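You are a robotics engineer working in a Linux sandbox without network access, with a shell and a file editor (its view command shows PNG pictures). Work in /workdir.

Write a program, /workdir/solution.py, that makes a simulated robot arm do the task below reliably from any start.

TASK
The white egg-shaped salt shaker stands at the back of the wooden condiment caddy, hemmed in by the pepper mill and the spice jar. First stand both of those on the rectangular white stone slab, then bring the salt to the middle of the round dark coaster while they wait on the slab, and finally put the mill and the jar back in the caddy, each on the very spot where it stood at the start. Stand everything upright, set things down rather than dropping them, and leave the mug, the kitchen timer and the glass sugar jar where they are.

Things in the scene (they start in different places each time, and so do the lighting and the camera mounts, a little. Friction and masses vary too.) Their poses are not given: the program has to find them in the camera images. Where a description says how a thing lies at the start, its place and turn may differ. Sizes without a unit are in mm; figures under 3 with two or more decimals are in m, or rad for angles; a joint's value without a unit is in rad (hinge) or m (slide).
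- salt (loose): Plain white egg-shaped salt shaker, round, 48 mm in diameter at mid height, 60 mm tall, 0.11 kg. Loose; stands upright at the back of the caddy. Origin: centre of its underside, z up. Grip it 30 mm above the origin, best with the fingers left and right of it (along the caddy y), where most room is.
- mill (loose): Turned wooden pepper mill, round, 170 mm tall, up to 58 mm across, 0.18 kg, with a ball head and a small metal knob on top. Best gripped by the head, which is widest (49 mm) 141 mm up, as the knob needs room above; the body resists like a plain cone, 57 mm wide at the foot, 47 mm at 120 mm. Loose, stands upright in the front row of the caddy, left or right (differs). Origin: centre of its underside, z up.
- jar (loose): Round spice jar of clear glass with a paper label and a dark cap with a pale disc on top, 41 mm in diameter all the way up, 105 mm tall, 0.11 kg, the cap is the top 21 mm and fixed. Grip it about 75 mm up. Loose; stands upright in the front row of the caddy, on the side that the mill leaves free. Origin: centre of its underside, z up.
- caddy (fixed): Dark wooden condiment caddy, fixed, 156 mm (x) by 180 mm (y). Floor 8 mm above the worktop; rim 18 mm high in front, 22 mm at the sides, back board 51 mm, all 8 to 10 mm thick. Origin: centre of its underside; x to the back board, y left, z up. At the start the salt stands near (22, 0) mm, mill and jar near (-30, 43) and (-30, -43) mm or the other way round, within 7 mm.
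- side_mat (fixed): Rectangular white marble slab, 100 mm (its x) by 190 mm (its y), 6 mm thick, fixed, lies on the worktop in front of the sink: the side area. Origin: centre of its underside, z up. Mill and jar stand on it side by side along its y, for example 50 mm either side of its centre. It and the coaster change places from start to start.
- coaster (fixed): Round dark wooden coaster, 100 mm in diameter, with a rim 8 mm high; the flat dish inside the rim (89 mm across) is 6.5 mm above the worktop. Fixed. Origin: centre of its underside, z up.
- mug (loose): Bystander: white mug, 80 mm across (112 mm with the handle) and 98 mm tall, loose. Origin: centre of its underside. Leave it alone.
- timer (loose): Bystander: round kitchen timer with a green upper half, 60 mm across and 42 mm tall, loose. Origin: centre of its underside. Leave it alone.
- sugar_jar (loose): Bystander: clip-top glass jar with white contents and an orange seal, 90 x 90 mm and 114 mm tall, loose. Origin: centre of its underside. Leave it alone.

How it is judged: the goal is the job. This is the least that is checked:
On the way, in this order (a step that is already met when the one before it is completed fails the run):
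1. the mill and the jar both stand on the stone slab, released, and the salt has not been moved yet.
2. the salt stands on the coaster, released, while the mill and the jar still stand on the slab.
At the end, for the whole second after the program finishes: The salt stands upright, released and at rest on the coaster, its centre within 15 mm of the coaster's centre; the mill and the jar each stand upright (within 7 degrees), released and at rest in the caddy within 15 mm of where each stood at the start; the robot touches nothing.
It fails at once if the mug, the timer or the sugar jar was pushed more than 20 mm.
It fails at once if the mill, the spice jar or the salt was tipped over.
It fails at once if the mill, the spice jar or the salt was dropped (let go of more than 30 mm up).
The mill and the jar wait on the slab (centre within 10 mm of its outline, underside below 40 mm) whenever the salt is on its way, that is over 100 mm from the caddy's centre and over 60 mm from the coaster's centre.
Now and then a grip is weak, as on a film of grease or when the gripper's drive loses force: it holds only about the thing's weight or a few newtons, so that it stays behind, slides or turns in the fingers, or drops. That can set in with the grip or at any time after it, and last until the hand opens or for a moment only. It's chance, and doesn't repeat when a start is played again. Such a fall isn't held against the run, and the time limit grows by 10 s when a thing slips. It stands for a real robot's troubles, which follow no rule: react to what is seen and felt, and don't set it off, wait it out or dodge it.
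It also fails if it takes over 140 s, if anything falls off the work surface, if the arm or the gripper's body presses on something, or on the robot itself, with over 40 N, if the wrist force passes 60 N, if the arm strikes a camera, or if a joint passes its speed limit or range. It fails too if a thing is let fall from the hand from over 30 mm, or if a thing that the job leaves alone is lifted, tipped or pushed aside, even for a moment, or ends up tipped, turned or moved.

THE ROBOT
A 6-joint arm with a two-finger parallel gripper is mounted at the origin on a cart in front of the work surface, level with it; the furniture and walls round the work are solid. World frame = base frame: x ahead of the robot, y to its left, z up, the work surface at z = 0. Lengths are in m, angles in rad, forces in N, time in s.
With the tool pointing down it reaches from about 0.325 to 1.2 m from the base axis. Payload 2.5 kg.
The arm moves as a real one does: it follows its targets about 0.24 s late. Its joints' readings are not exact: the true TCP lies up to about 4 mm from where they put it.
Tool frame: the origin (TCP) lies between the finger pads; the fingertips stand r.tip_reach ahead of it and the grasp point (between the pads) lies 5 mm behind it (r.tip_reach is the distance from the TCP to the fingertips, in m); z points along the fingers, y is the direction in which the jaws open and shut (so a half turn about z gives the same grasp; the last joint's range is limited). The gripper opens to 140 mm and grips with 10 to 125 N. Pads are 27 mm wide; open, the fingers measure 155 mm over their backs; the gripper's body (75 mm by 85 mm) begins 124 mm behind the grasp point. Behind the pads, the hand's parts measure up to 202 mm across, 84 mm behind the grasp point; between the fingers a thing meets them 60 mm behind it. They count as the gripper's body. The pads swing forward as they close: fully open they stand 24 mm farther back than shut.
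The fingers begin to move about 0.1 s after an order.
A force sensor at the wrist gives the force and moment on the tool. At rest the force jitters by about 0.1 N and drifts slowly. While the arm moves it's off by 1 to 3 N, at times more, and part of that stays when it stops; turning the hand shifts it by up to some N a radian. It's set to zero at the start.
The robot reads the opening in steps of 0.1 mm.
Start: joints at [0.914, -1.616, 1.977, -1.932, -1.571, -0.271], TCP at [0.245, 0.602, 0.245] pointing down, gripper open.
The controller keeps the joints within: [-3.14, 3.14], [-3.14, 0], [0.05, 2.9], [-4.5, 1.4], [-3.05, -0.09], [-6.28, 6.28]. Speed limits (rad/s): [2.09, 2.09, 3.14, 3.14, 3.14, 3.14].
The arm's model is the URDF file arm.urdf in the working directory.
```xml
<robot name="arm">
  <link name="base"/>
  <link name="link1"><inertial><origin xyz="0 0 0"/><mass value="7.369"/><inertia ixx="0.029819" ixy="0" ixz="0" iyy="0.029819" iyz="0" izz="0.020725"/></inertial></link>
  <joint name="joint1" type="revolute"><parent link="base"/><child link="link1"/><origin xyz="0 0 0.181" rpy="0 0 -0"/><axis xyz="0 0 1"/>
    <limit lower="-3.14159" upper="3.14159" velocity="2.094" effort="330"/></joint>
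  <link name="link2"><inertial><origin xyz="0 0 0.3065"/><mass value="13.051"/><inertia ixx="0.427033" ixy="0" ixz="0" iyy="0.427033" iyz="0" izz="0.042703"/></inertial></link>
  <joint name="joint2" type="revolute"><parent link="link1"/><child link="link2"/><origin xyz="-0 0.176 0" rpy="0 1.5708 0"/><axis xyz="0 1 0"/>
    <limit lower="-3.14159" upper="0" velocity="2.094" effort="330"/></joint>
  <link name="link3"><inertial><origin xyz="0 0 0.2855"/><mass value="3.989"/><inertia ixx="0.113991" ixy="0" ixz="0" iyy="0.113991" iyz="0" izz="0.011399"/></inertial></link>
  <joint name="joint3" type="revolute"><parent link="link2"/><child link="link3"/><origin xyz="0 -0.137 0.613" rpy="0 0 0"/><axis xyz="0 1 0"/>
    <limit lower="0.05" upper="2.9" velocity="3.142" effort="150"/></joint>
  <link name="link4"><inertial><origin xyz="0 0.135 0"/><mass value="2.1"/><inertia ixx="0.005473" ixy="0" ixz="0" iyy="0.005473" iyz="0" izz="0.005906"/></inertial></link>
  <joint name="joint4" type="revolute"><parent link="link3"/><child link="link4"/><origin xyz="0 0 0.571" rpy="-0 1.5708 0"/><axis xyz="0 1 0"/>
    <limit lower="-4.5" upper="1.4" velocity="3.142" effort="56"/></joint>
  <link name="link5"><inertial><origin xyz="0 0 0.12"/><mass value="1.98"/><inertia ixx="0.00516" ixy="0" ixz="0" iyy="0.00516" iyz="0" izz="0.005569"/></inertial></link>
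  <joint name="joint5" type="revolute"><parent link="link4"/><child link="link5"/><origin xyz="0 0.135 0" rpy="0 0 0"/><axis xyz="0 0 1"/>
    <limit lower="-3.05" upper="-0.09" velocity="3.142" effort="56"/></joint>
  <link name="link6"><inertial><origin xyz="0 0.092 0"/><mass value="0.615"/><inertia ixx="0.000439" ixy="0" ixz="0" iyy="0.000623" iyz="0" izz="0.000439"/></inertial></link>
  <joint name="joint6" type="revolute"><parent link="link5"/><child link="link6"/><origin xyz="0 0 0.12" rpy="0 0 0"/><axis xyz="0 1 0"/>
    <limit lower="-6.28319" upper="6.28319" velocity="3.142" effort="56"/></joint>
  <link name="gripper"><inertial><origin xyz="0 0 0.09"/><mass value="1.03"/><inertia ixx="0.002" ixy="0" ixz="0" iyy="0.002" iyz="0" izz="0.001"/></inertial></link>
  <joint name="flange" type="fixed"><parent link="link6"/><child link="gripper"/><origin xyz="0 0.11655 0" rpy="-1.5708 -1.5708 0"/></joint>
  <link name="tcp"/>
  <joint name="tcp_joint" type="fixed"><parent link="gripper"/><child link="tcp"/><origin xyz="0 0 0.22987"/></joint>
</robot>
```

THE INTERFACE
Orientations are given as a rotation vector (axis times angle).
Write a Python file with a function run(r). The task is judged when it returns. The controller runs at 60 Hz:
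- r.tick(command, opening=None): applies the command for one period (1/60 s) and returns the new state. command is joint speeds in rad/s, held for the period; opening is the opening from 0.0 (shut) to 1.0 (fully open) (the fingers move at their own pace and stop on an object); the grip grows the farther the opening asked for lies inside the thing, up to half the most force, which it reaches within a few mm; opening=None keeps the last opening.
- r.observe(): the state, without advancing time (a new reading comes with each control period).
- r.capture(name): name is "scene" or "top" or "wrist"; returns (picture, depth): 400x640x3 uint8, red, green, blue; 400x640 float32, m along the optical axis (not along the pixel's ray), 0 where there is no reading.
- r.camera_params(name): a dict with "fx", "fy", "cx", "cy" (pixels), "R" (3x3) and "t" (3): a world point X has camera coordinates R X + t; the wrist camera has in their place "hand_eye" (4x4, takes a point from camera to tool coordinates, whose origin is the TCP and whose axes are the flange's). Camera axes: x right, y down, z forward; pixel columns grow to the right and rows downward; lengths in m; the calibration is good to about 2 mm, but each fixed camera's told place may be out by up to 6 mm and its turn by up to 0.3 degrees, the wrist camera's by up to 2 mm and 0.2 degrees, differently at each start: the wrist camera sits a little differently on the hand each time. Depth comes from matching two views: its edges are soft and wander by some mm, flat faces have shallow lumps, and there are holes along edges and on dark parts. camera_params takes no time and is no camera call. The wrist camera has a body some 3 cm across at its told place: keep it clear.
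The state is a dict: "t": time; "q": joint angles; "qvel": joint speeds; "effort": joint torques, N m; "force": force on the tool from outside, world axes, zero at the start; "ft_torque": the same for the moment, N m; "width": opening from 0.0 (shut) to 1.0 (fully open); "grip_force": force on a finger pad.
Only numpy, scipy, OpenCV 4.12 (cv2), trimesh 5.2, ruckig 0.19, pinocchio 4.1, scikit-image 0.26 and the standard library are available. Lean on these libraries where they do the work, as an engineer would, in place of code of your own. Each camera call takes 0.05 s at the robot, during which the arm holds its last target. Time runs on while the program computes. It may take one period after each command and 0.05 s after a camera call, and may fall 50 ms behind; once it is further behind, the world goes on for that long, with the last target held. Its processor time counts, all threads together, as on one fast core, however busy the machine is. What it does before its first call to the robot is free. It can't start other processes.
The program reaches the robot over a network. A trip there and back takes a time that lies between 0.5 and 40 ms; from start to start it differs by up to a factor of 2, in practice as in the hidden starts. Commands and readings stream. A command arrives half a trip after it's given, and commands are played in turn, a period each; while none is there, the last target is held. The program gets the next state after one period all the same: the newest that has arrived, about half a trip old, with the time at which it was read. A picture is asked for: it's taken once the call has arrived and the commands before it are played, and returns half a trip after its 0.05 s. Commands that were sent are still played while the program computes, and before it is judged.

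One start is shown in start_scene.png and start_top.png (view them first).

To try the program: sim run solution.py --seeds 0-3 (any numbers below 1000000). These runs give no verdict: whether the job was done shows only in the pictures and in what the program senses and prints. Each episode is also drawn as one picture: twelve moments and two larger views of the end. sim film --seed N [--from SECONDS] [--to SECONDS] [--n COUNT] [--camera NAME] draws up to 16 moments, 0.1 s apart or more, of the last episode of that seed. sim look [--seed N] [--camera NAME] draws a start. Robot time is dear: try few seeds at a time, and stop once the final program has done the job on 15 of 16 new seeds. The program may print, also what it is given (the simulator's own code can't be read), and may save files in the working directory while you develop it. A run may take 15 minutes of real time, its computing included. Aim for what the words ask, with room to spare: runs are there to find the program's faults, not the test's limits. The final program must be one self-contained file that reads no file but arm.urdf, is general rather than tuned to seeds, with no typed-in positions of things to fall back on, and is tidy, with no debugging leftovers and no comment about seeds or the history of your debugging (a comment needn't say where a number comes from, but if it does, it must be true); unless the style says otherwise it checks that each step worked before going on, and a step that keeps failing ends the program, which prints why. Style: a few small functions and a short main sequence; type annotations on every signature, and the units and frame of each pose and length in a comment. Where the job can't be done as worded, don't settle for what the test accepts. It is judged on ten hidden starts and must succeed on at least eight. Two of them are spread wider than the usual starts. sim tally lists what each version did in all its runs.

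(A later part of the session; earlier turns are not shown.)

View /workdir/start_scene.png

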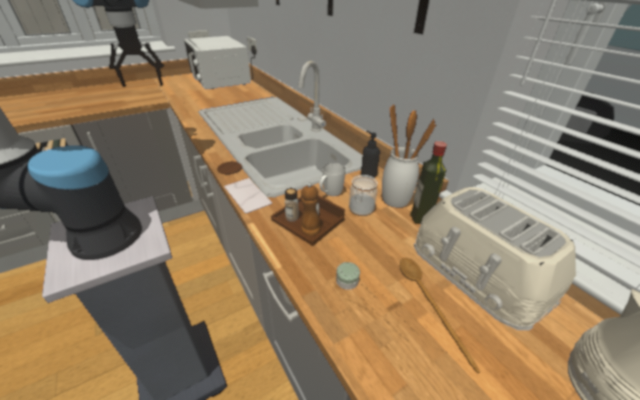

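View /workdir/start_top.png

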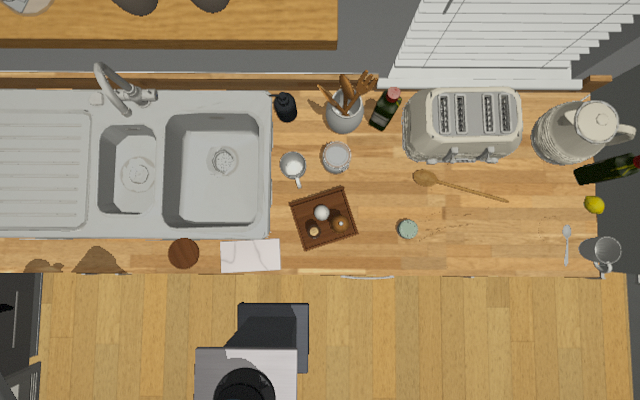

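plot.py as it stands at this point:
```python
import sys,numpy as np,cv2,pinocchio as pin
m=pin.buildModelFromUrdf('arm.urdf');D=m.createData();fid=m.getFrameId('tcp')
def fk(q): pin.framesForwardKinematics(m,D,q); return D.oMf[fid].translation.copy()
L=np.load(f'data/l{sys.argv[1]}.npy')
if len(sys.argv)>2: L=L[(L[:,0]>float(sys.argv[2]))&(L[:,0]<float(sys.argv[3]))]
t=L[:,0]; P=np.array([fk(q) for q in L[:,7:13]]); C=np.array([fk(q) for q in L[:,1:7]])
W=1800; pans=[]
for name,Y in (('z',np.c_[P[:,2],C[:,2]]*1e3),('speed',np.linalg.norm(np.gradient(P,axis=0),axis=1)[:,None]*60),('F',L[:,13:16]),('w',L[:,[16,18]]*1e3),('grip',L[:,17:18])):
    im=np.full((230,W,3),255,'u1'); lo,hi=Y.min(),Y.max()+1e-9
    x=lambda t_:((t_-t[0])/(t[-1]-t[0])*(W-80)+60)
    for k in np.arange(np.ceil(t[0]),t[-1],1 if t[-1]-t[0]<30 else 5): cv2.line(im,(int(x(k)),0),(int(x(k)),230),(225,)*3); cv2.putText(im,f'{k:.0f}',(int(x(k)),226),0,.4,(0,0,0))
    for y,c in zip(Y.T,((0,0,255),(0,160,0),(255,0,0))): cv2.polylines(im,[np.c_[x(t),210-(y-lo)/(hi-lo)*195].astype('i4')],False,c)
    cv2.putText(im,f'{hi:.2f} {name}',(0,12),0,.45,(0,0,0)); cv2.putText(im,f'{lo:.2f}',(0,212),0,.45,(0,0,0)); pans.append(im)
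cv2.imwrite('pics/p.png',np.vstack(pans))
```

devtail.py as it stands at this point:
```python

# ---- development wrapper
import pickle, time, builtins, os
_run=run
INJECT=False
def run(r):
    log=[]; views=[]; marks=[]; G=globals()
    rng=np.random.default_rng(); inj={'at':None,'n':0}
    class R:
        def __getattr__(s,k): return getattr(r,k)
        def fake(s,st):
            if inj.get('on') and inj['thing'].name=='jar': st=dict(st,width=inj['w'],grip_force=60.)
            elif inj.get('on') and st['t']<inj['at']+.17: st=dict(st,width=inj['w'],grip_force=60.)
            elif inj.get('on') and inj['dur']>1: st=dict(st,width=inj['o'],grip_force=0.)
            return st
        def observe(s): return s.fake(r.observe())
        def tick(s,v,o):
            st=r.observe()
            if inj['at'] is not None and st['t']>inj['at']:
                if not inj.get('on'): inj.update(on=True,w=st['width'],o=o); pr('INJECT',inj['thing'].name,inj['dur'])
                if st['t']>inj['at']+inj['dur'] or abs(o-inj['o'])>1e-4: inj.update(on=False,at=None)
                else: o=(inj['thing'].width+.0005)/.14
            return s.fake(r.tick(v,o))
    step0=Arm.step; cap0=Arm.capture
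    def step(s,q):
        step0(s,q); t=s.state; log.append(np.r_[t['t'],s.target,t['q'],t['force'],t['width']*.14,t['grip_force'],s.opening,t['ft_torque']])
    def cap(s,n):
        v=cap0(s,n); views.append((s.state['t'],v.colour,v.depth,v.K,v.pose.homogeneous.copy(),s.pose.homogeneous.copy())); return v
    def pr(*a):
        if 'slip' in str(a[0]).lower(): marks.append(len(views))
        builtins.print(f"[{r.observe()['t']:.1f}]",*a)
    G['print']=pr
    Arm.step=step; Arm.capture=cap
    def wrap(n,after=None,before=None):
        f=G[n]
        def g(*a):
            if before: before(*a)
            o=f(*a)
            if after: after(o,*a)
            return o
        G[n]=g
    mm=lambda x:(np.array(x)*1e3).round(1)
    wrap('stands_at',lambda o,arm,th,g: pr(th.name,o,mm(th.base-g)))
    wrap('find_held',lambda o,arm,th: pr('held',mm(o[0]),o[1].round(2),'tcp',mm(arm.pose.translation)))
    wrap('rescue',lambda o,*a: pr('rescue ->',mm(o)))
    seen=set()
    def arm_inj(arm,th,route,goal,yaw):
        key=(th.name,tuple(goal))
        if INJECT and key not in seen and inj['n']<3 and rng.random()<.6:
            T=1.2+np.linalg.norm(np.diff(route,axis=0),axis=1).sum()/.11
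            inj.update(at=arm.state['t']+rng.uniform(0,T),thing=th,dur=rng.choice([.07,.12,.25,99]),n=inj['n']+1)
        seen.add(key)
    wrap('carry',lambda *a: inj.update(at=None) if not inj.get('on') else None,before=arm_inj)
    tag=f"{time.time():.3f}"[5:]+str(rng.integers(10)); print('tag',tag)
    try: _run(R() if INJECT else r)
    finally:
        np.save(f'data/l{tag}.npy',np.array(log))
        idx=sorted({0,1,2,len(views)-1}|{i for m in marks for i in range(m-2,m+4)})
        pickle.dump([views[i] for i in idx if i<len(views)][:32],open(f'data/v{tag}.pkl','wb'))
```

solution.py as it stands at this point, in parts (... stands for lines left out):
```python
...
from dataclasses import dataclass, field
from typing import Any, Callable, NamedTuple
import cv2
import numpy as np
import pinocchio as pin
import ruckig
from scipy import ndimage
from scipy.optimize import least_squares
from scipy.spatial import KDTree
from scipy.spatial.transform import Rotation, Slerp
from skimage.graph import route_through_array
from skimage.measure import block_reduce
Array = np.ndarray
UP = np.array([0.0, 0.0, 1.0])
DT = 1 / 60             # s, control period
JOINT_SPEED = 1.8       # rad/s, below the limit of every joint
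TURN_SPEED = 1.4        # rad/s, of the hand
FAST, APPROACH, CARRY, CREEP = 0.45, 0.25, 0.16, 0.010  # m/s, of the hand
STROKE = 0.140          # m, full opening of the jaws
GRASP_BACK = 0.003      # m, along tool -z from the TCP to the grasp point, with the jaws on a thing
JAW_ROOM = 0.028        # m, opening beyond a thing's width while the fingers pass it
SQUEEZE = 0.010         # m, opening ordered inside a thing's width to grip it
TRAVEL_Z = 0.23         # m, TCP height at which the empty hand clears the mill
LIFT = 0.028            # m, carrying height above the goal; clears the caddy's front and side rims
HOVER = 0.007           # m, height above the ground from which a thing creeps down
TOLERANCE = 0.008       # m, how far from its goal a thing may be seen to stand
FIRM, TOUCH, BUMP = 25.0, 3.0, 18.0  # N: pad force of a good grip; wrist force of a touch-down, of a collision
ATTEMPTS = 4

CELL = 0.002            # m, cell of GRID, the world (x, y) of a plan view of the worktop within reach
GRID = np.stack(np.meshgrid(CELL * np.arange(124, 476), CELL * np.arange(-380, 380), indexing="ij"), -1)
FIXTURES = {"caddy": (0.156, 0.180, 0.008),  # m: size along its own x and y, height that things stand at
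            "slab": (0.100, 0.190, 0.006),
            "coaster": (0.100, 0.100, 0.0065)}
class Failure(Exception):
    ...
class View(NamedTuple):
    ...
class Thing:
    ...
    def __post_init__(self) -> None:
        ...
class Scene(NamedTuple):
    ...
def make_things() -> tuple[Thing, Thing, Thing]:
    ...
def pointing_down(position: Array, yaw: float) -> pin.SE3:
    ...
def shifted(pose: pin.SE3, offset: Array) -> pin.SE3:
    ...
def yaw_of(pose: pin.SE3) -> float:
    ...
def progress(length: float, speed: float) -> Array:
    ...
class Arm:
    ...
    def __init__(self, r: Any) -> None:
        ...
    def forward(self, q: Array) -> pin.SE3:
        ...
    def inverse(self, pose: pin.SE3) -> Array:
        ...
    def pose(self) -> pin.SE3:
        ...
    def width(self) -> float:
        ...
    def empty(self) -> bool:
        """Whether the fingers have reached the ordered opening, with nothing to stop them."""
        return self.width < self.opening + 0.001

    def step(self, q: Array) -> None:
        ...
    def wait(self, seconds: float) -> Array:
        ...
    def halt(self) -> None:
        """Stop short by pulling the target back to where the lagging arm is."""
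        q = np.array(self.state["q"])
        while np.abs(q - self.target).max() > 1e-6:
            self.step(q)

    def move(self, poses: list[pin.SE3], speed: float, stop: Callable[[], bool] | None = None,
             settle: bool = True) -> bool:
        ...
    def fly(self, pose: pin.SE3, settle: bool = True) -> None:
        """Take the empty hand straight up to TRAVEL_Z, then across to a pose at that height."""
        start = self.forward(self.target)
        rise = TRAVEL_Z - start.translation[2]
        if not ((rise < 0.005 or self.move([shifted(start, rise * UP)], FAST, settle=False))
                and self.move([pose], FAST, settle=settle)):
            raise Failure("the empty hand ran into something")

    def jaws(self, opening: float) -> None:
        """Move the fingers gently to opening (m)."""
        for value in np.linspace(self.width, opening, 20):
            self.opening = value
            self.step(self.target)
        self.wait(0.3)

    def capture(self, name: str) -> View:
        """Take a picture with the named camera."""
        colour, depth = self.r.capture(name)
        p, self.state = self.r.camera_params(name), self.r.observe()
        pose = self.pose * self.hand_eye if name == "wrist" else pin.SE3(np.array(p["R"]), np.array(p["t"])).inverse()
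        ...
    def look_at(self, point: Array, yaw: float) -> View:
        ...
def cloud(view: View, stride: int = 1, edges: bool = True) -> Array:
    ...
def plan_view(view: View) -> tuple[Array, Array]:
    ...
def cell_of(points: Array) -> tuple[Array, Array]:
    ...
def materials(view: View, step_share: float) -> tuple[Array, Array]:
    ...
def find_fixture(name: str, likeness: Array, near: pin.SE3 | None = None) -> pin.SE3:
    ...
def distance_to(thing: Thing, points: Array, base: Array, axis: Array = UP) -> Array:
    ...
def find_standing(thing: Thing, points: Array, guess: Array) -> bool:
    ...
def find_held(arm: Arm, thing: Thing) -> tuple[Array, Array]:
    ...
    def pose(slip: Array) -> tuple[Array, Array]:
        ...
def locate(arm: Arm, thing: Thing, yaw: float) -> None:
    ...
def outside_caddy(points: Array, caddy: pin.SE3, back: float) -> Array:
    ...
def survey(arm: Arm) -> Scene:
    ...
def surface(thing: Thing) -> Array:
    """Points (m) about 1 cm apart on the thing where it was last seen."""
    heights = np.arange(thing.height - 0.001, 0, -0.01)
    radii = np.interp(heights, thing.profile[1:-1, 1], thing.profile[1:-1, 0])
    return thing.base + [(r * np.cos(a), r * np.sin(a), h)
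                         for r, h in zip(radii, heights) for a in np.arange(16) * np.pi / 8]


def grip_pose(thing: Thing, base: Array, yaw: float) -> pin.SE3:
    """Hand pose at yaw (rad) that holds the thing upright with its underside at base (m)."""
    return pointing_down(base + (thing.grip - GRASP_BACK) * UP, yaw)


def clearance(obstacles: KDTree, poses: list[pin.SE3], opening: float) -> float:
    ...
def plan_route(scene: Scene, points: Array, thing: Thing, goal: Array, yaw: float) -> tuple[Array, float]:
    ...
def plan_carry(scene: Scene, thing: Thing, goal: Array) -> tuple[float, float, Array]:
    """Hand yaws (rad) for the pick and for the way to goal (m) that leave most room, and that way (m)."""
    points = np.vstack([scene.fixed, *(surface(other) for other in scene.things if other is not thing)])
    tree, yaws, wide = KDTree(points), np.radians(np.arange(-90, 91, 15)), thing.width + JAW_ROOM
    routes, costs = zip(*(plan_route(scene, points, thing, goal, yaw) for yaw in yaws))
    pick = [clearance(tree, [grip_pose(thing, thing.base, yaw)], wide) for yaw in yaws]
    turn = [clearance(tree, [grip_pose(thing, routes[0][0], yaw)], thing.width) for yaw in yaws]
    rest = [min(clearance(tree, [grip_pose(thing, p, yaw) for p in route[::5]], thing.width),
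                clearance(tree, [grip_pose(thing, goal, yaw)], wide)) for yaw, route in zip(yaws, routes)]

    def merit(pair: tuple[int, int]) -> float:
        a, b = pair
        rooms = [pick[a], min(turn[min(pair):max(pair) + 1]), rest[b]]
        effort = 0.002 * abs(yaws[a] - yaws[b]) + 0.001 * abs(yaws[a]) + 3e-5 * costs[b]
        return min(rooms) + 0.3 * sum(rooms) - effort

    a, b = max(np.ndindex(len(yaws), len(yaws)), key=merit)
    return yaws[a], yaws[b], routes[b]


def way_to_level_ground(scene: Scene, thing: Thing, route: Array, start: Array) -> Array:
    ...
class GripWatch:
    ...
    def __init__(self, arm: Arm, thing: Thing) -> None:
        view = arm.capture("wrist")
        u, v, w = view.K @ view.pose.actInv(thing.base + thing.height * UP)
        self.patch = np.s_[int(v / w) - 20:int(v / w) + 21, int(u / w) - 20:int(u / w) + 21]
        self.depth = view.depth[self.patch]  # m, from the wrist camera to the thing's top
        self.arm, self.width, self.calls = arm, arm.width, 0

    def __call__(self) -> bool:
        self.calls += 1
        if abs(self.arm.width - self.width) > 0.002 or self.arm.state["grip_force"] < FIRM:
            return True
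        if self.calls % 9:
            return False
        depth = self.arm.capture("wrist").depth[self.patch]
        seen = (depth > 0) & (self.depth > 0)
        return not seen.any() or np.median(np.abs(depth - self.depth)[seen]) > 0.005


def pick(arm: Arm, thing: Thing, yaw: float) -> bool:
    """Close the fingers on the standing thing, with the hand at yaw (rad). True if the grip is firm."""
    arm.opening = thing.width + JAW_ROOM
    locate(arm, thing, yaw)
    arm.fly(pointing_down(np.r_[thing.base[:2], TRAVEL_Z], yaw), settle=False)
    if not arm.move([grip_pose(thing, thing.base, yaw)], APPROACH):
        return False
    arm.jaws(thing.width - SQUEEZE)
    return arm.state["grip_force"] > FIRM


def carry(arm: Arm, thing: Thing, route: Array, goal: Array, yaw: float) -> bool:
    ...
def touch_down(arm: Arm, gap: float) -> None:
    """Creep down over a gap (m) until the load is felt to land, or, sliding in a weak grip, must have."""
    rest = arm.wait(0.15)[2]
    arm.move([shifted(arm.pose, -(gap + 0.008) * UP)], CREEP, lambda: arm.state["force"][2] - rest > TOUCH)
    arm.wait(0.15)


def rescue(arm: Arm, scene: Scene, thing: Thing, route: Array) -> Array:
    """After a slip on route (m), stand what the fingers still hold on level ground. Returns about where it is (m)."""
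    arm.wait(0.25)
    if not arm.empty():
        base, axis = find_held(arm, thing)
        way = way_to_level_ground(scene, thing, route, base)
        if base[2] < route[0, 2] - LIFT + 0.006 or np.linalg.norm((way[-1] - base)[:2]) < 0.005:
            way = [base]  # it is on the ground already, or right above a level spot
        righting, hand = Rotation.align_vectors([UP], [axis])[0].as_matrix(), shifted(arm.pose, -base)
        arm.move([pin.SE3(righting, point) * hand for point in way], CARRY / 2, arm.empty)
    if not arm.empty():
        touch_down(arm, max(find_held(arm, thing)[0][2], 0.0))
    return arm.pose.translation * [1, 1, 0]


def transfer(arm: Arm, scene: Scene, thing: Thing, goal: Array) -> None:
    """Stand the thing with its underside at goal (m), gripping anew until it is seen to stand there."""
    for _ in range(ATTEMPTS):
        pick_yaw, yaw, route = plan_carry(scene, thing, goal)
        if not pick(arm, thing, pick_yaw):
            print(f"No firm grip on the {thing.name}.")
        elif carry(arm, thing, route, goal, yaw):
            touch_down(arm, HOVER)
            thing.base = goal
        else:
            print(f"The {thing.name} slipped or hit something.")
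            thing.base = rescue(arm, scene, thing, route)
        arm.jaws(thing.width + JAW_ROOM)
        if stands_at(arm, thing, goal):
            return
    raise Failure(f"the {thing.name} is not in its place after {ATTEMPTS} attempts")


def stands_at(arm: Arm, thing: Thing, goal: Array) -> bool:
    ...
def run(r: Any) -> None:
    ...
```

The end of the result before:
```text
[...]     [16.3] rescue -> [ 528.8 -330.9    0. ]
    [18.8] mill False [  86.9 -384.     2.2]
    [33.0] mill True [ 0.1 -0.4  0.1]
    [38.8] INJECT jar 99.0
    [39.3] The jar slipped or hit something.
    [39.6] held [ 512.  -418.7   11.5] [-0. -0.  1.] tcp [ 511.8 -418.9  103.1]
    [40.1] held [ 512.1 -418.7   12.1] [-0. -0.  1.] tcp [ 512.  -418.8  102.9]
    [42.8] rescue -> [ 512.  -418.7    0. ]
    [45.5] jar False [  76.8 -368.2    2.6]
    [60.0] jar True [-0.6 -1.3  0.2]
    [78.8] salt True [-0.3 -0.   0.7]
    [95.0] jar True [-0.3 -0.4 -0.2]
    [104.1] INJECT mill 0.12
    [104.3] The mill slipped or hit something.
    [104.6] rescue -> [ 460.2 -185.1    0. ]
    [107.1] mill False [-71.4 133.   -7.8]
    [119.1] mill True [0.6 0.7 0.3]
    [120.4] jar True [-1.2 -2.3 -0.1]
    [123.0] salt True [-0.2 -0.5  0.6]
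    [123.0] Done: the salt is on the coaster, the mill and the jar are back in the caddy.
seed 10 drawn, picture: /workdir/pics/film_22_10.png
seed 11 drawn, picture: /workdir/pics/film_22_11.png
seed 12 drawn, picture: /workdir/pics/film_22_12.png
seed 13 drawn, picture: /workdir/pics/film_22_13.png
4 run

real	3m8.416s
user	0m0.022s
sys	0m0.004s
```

```bash
cd /workdir; python plot.py 15187.7288 41 48; sim film --seed 10 --from 44 --to 51.4 --n 16 --camera wrist; sim film --seed 11 --from 96.5 --to 98 --n 12; ls data/l15187*
```

View /workdir/pics/p.png

```text
picture: /workdir/pics/part_0_10.png
picture: /workdir/pics/part_1_11.png
data/l15187.6885.npy
data/l15187.7288.npy
data/l15187.7383.npy
data/l15187.7493.npy
```

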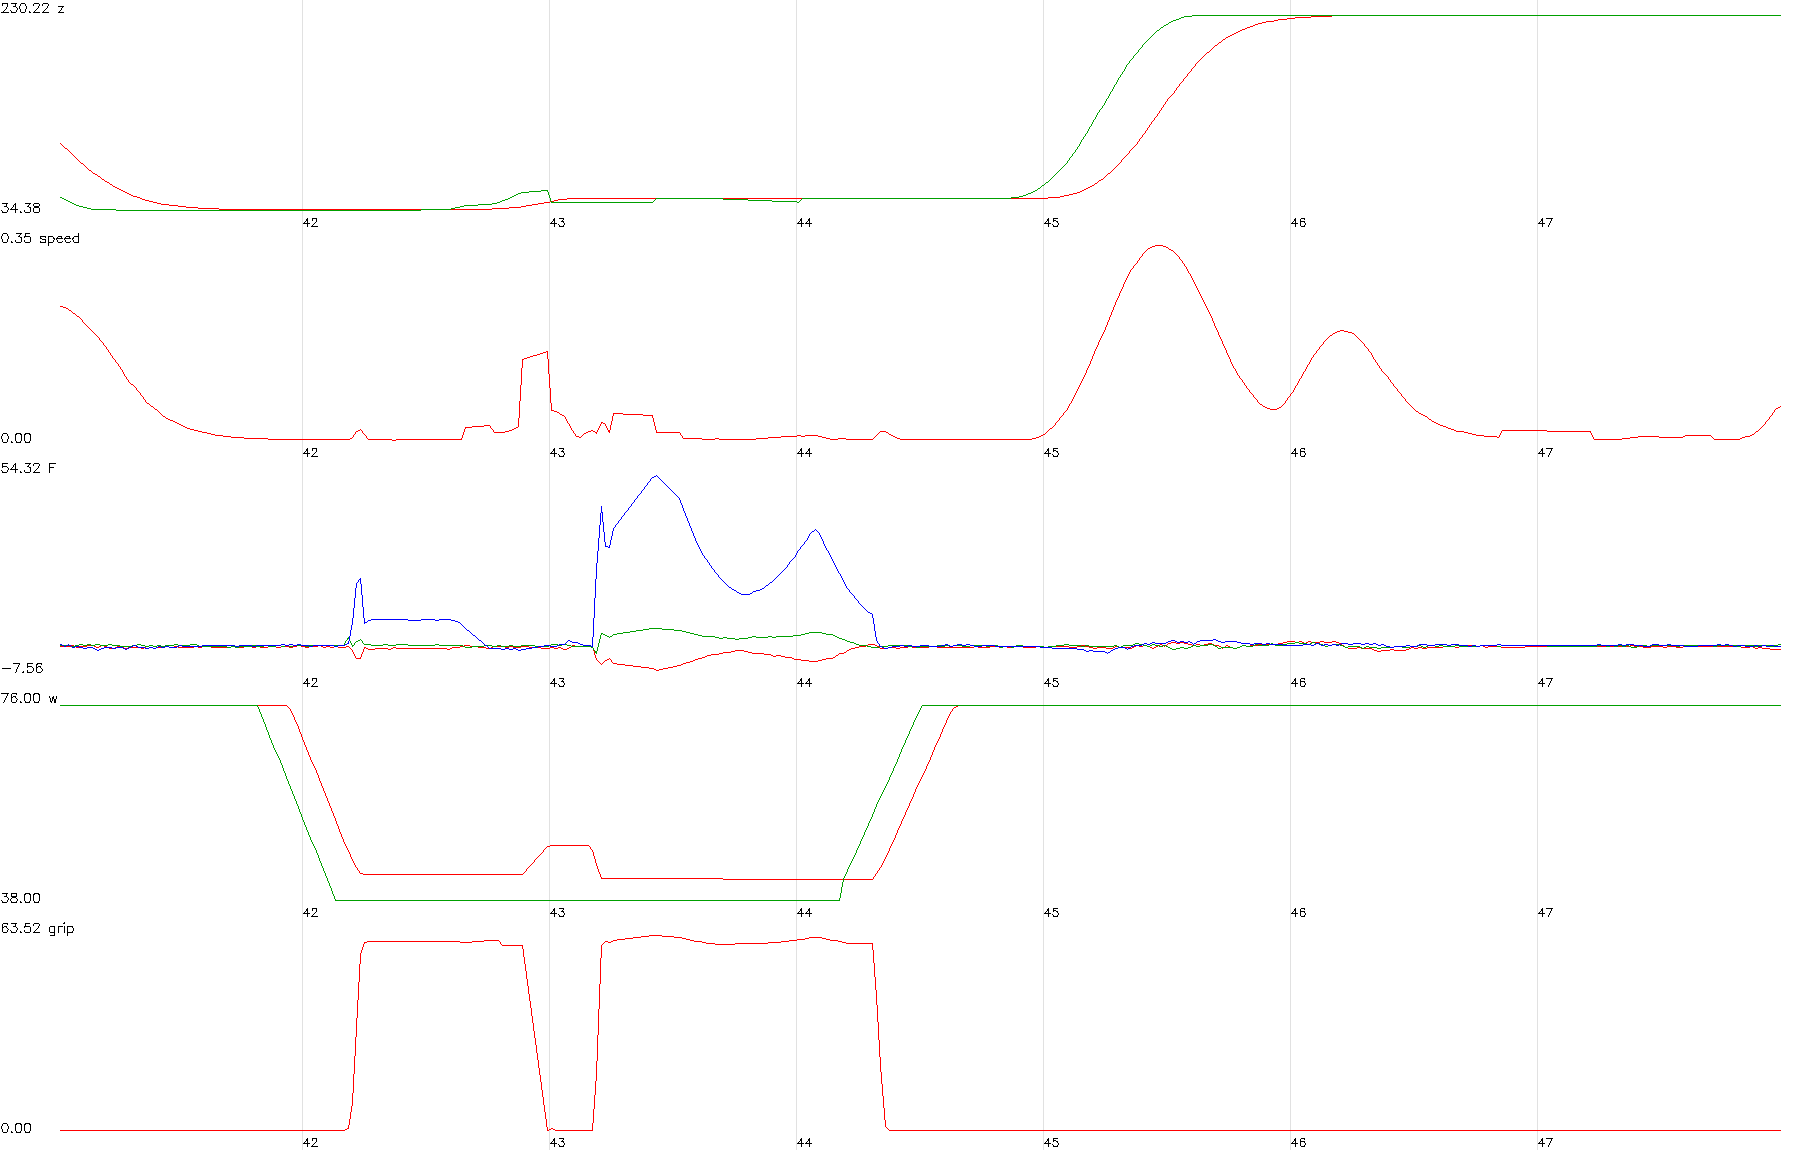

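View /workdir/pics/part_0_10.png

View /workdir/pics/part_1_11.png

```bash
cd /workdir; python plot.py 15187.7493 42 52
```

View /workdir/pics/p.png

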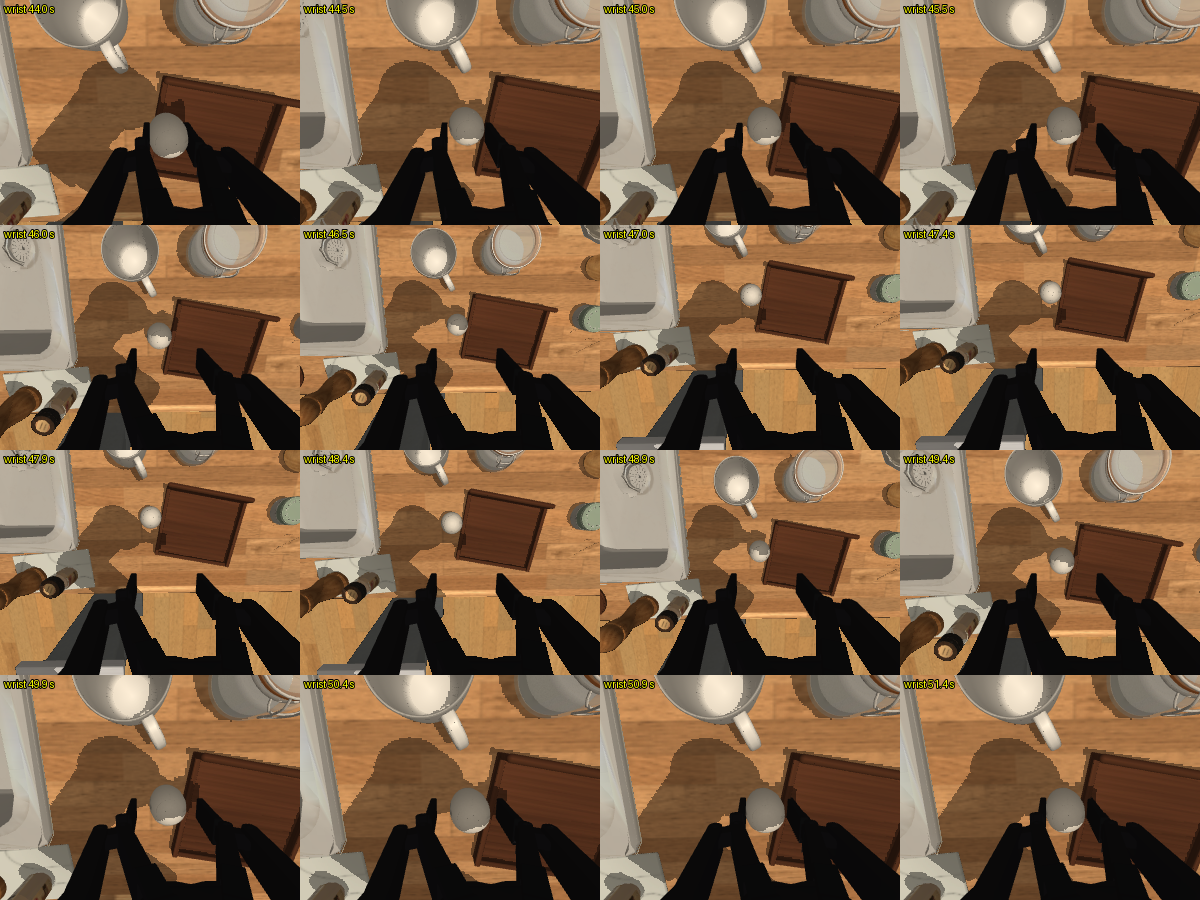

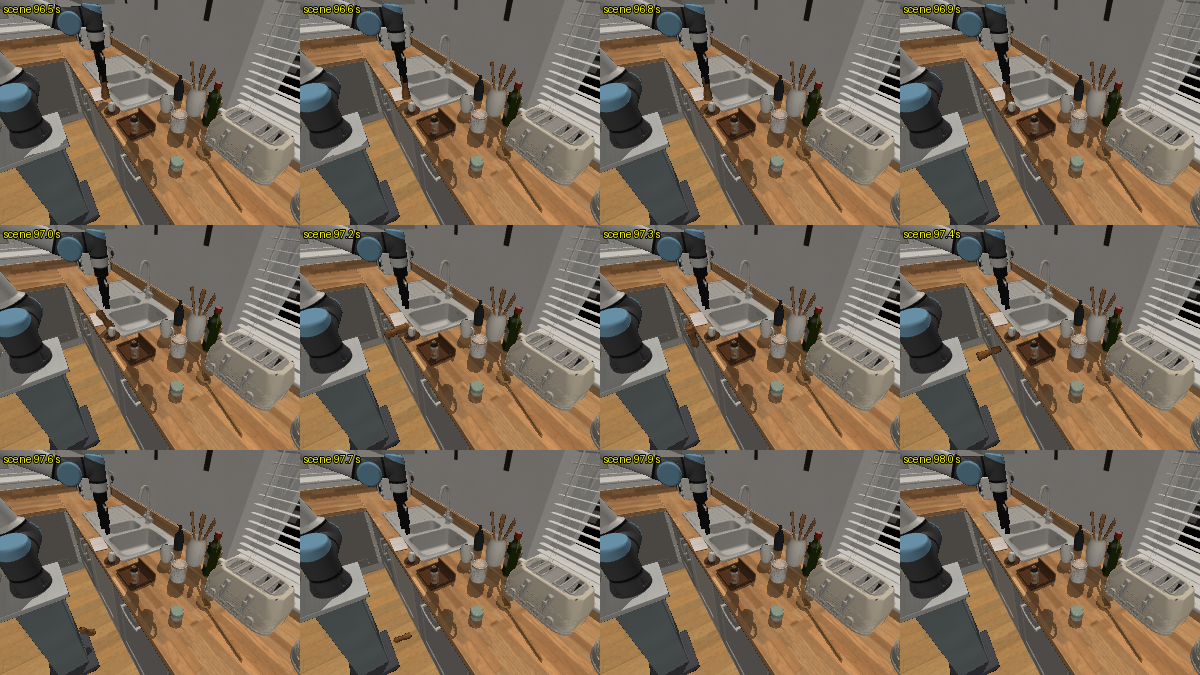

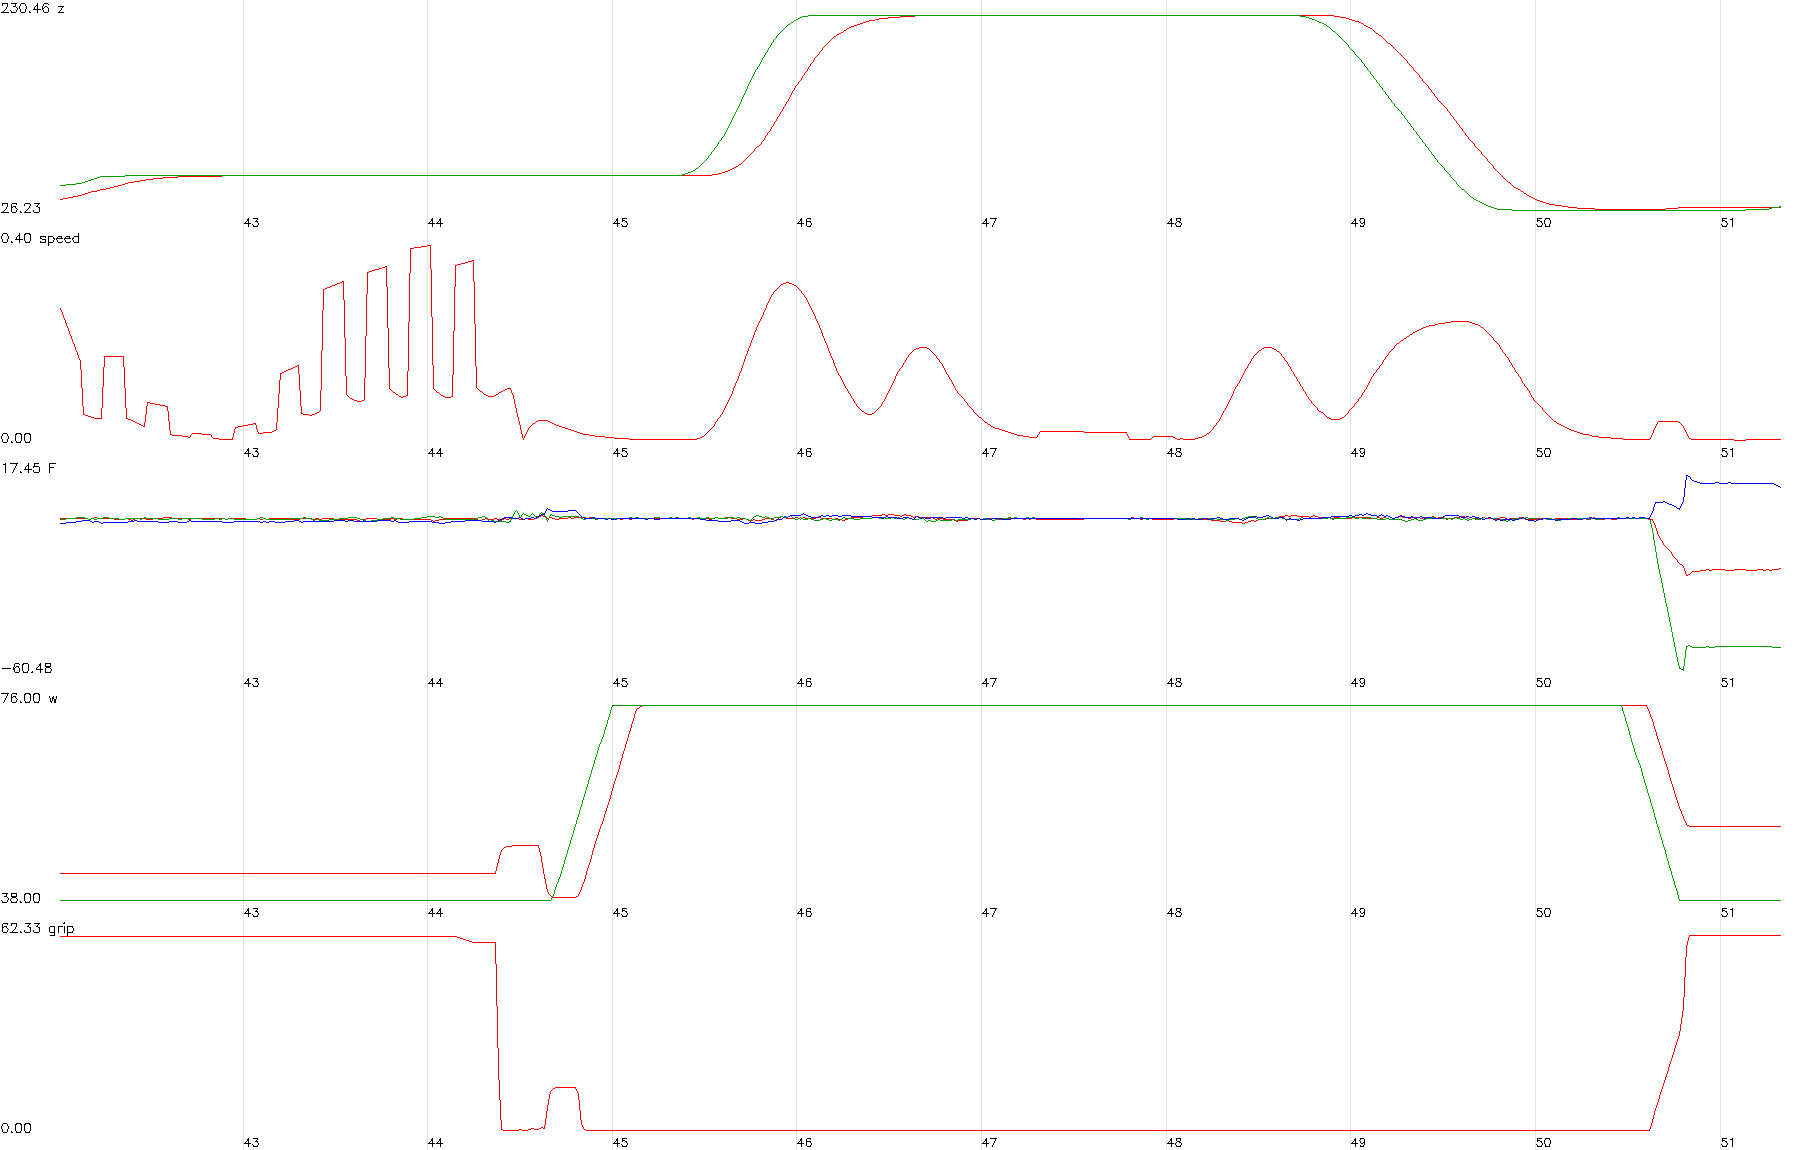

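```bash
cd /workdir; python - <<'E'
s=open('solution.py').read()
def rep(a,b):
    global s
    assert a in s,a
    s=s.replace(a,b)
rep('SQUEEZE = 0.010         # m, opening ordered inside a thing\'s width to grip it','SQUEEZE = 0.003         # m, opening ordered inside a thing\'s width; more would shoot a slipping thing out')
rep('FIRM, TOUCH, BUMP = 25.0','FIRM, TOUCH, BUMP = 12.0')
rep('self.opening + 0.001','self.opening + 0.0003')
rep('''        """Stop short by pulling the target back to where the lagging arm is."""
        q = np.array(self.state["q"])
''','''        """Stop short by pulling the target back to where the lagging arm is, but never downwards."""
        rise = self.forward(self.target).translation[2] - self.pose.translation[2]
        q = self.inverse(shifted(self.pose, max(rise, 0.0) * UP))
''')
rep('''    def jaws(self, opening: float) -> None:
        """Move the fingers gently to opening (m)."""
        for value in np.linspace(self.width, opening, 20):
            self.opening = value
            self.step(self.target)
        self.wait(0.3)
''','''    def close(self, opening: float) -> None:
        """Close the fingers gently to opening (m), unless one of them meets something that does not give."""
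        rest = np.array(self.state["force"])
        for value in np.linspace(self.width, opening, 36):
            self.opening = value
            self.step(self.target)
            if np.linalg.norm((self.state["force"] - rest)[:2]) > BUMP / 2:
                self.opening = self.width
                break
        self.wait(0.3)

    def open(self, opening: float) -> None:
        """Open the fingers to opening (m)."""
        for value in np.linspace(self.width, opening, 20):
            self.opening = value
            self.step(self.target)
        self.wait(0.2)
''')
rep('arm.jaws(thing.width - SQUEEZE)','arm.close(thing.width - SQUEEZE)')
rep('arm.jaws(thing.width + JAW_ROOM)','arm.open(thing.width + JAW_ROOM)')
rep('self.arm, self.width, self.calls = arm, arm.width, 0','self.arm, self.calls = arm, 0')
rep('abs(self.arm.width - self.width) > 0.002 or ','')
rep('rest = arm.wait(0.15)[2]','rest = min(arm.wait(0.15)[2], TOUCH)  # N; a higher reading is contact already')
rep('''def grip_pose(''','''def rim(caddy: pin.SE3) -> Array:
    """Points (m) along the top of the caddy's rim."""
    corners = np.array([(-1, -1), (-1, 1), (1, 1), (1, -1), (-1, -1)]) * (np.array(FIXTURES["caddy"][:2]) / 2 - 0.004)
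    outline = np.linspace(corners[:-1], corners[1:], 40).reshape(-1, 2)
    return np.c_[outline, np.full(len(outline), 0.014)] @ caddy.rotation.T + caddy.translation


def grip_pose(''')
rep('''    tree, yaws, wide = KDTree(points), np.radians(np.arange(-90, 91, 15)), thing.width + JAW_ROOM
''','''    tree = KDTree(np.vstack([points, rim(scene.caddy)]))
    yaws, wide = np.radians(np.arange(-90, 91, 15)), thing.width + JAW_ROOM
''')
rep('''    pick = [clearance(tree, [grip_pose(thing, thing.base, yaw)], wide) for yaw in yaws]
''','''    grip = [min(clearance(tree, [grip_pose(thing, thing.base, yaw)], w) for w in (wide, thing.width)) for yaw in yaws]
''')
rep('[pick[a], min','[grip[a], min')
rep('arm.wait(0.25)','arm.wait(0.3)')
open('solution.py','w').write(s)
d=open('devtail.py').read()
d=d.replace("    seen=set()","    wrap('pick',lambda o,arm,th,y: pr('pick',th.name,o,round(arm.state['grip_force'],1),mm(arm.width),np.degrees(y).round()))\n    seen=set()").replace("grip_force=60.","grip_force=25.")
open('devtail.py','w').write(d)
E
sed 's/^INJECT=False/INJECT=True/' devtail.py | cat solution.py - > inj.py; time sim run inj.py --seeds 14-17
```

```text
seed 14: ran (125.02 s, 3.23 s of it while the program computed)
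  peaks (forces smoothed over 0.04 s; joint_speed as a share of its limit): {'wrist_N': 16.1, 'joint_speed': 0.57}
  printed:
    [0.0] tag 15460.2969
    [9.4] pick mill True 21.2 46.8 0.0
    [15.0] INJECT mill 0.07
    [15.2] The mill slipped or hit something.
    [15.6] held [461.4  97.9  34.1] [-0.01 -0.    1.  ] tcp [459.7  97.9 175.2]
    [16.4] held [461.   97.8  34. ] [ 0. -0.  1.] tcp [461.   97.8 175.1]
    [20.0] rescue -> [461.7  97.7   0. ]
    [22.5] mill False [  27.4 -172.9   -6.2]
    [26.3] pick mill True 21.2 46.8 0.0
    [34.9] mill True [-0.7 -0.1 -0.1]
    [40.4] pick jar True 35.7 39.4 -45.0
    [44.9] INJECT jar 0.25
    [45.2] The jar slipped or hit something.
    [45.6] held [463.2  72.5   4.1] [ 0. -0.  1.] tcp [461.4  74.3 109.5]
    [46.2] held [464.   71.5   4.1] [-0.01  0.01  1.  ] tcp [461.3  74.2 109.5]
    [46.8] rescue -> [461.8  74.1   0. ]
    [49.3] jar False [  20.9 -105.    -6.3]
    [53.6] pick jar True 35.7 39.4 -45.0
    [61.8] jar True [ 2.3  0.3 -0.1]
    [67.7] pick salt True 16.8 45.6 0.0
    [67.8] INJECT salt 0.12
    [68.0] The salt slipped or hit something.
    [68.4] held [ 615.2 -256.5   12. ] [-0.03 -0.    1.  ] tcp [ 614.6 -256.5   42.1]
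    [69.2] held [ 615.1 -256.4   11.9] [-0. -0.  1.] tcp [ 615.4 -256.4   42. ]
    [70.0] rescue -> [ 615.8 -256.8    0. ]
    [72.7] salt False [ 170.5 -239.8    0.7]
    [76.7] pick salt True 16.8 45.6 0.0
    [86.7] salt True [ 0.1  0.5 -0. ]
    [92.0] pick jar True 35.7 39.4 -45.0
    [102.9] jar True [0.4 1.7 0.1]
    [108.2] pick mill True 21.2 46.8 0.0
    [120.8] mill True [-0.5  0.7  0.1]
    [122.1] jar True [-1.   1.6  0. ]
    [123.7] salt True [-0.   0.8 -0.1]
    [123.7] Done: the salt is on the coaster, the mill and the jar are back in the caddy.
seed 15: ran (16.89 s, 1.3 s of it while the program computed)
  peaks (forces smoothed over 0.04 s; joint_speed as a share of its limit): {'wrist_N': 3.0, 'joint_speed': 0.54}
  printed:
    [0.0] tag 15460.3081
    [9.3] pick mill True 21.2 46.8 0.0
    [11.2] INJECT mill 99.0
    [11.5] The mill slipped or hit something.
    [11.8] rescue -> [ 528.3 -235.5    0. ]
    [15.6] Stopped: the mill does not stand upright near [ 0.528 -0.236  0.   ].
seed 16: ran (42.08 s, 1.87 s of it while the program computed)
  peaks (forces smoothed over 0.04 s; joint_speed as a share of its limit): {'wrist_N': 9.86, 'joint_speed': 0.55}
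  printed:
    [0.0] tag 15460.3114
    [9.6] pick mill True 25.6 46.9 0.0
    [10.6] INJECT mill 0.12
    [10.7] The mill slipped or hit something.
    [11.0] rescue -> [ 558.2 -236.8    0. ]
    [13.4] mill False [ 133.6 -280.4    2.1]
    [16.7] pick mill True 25.6 46.9 0.0
    [26.6] mill True [-0.3  0.1 -0.3]
    [31.9] pick jar True 35.9 39.4 -15.0
    [34.6] INJECT jar 0.07
    [34.8] The jar slipped or hit something.
    [35.2] held [ 522.8 -256.8   20.2] [ 0.04 -0.04  1.  ] tcp [ 520.2 -254.1  109.1]
    [36.3] held [ 522.7 -256.9   20.9] [ 0. -0.  1.] tcp [ 517.  -251.2  109.3]
    [36.8] rescue -> [ 517.3 -251.4    0. ]
    [40.8] Stopped: the jar does not stand upright near [ 0.517 -0.251  0.   ].
seed 17: ran (18.22 s, 1.32 s of it while the program computed)
  peaks (forces smoothed over 0.04 s; joint_speed as a share of its limit): {'wrist_N': 2.9, 'joint_speed': 0.55}
  printed:
    [0.0] tag 15460.2972
    [9.2] pick mill True 20.4 46.8 0.0
    [12.6] INJECT mill 0.12
    [12.8] The mill slipped or hit something.
    [13.1] rescue -> [501.9 -62.9   0. ]
    [16.9] Stopped: the mill does not stand upright near [ 0.502 -0.063  0.   ].
seed 14 drawn, picture: /workdir/pics/film_26_14.png
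seed 15 drawn, picture: /workdir/pics/film_26_15.png
seed 16 drawn, picture: /workdir/pics/film_26_16.png
seed 17 drawn, picture: /workdir/pics/film_26_17.png
4 run

real	2m36.172s
user	0m0.026s
sys	0m0.004s
```

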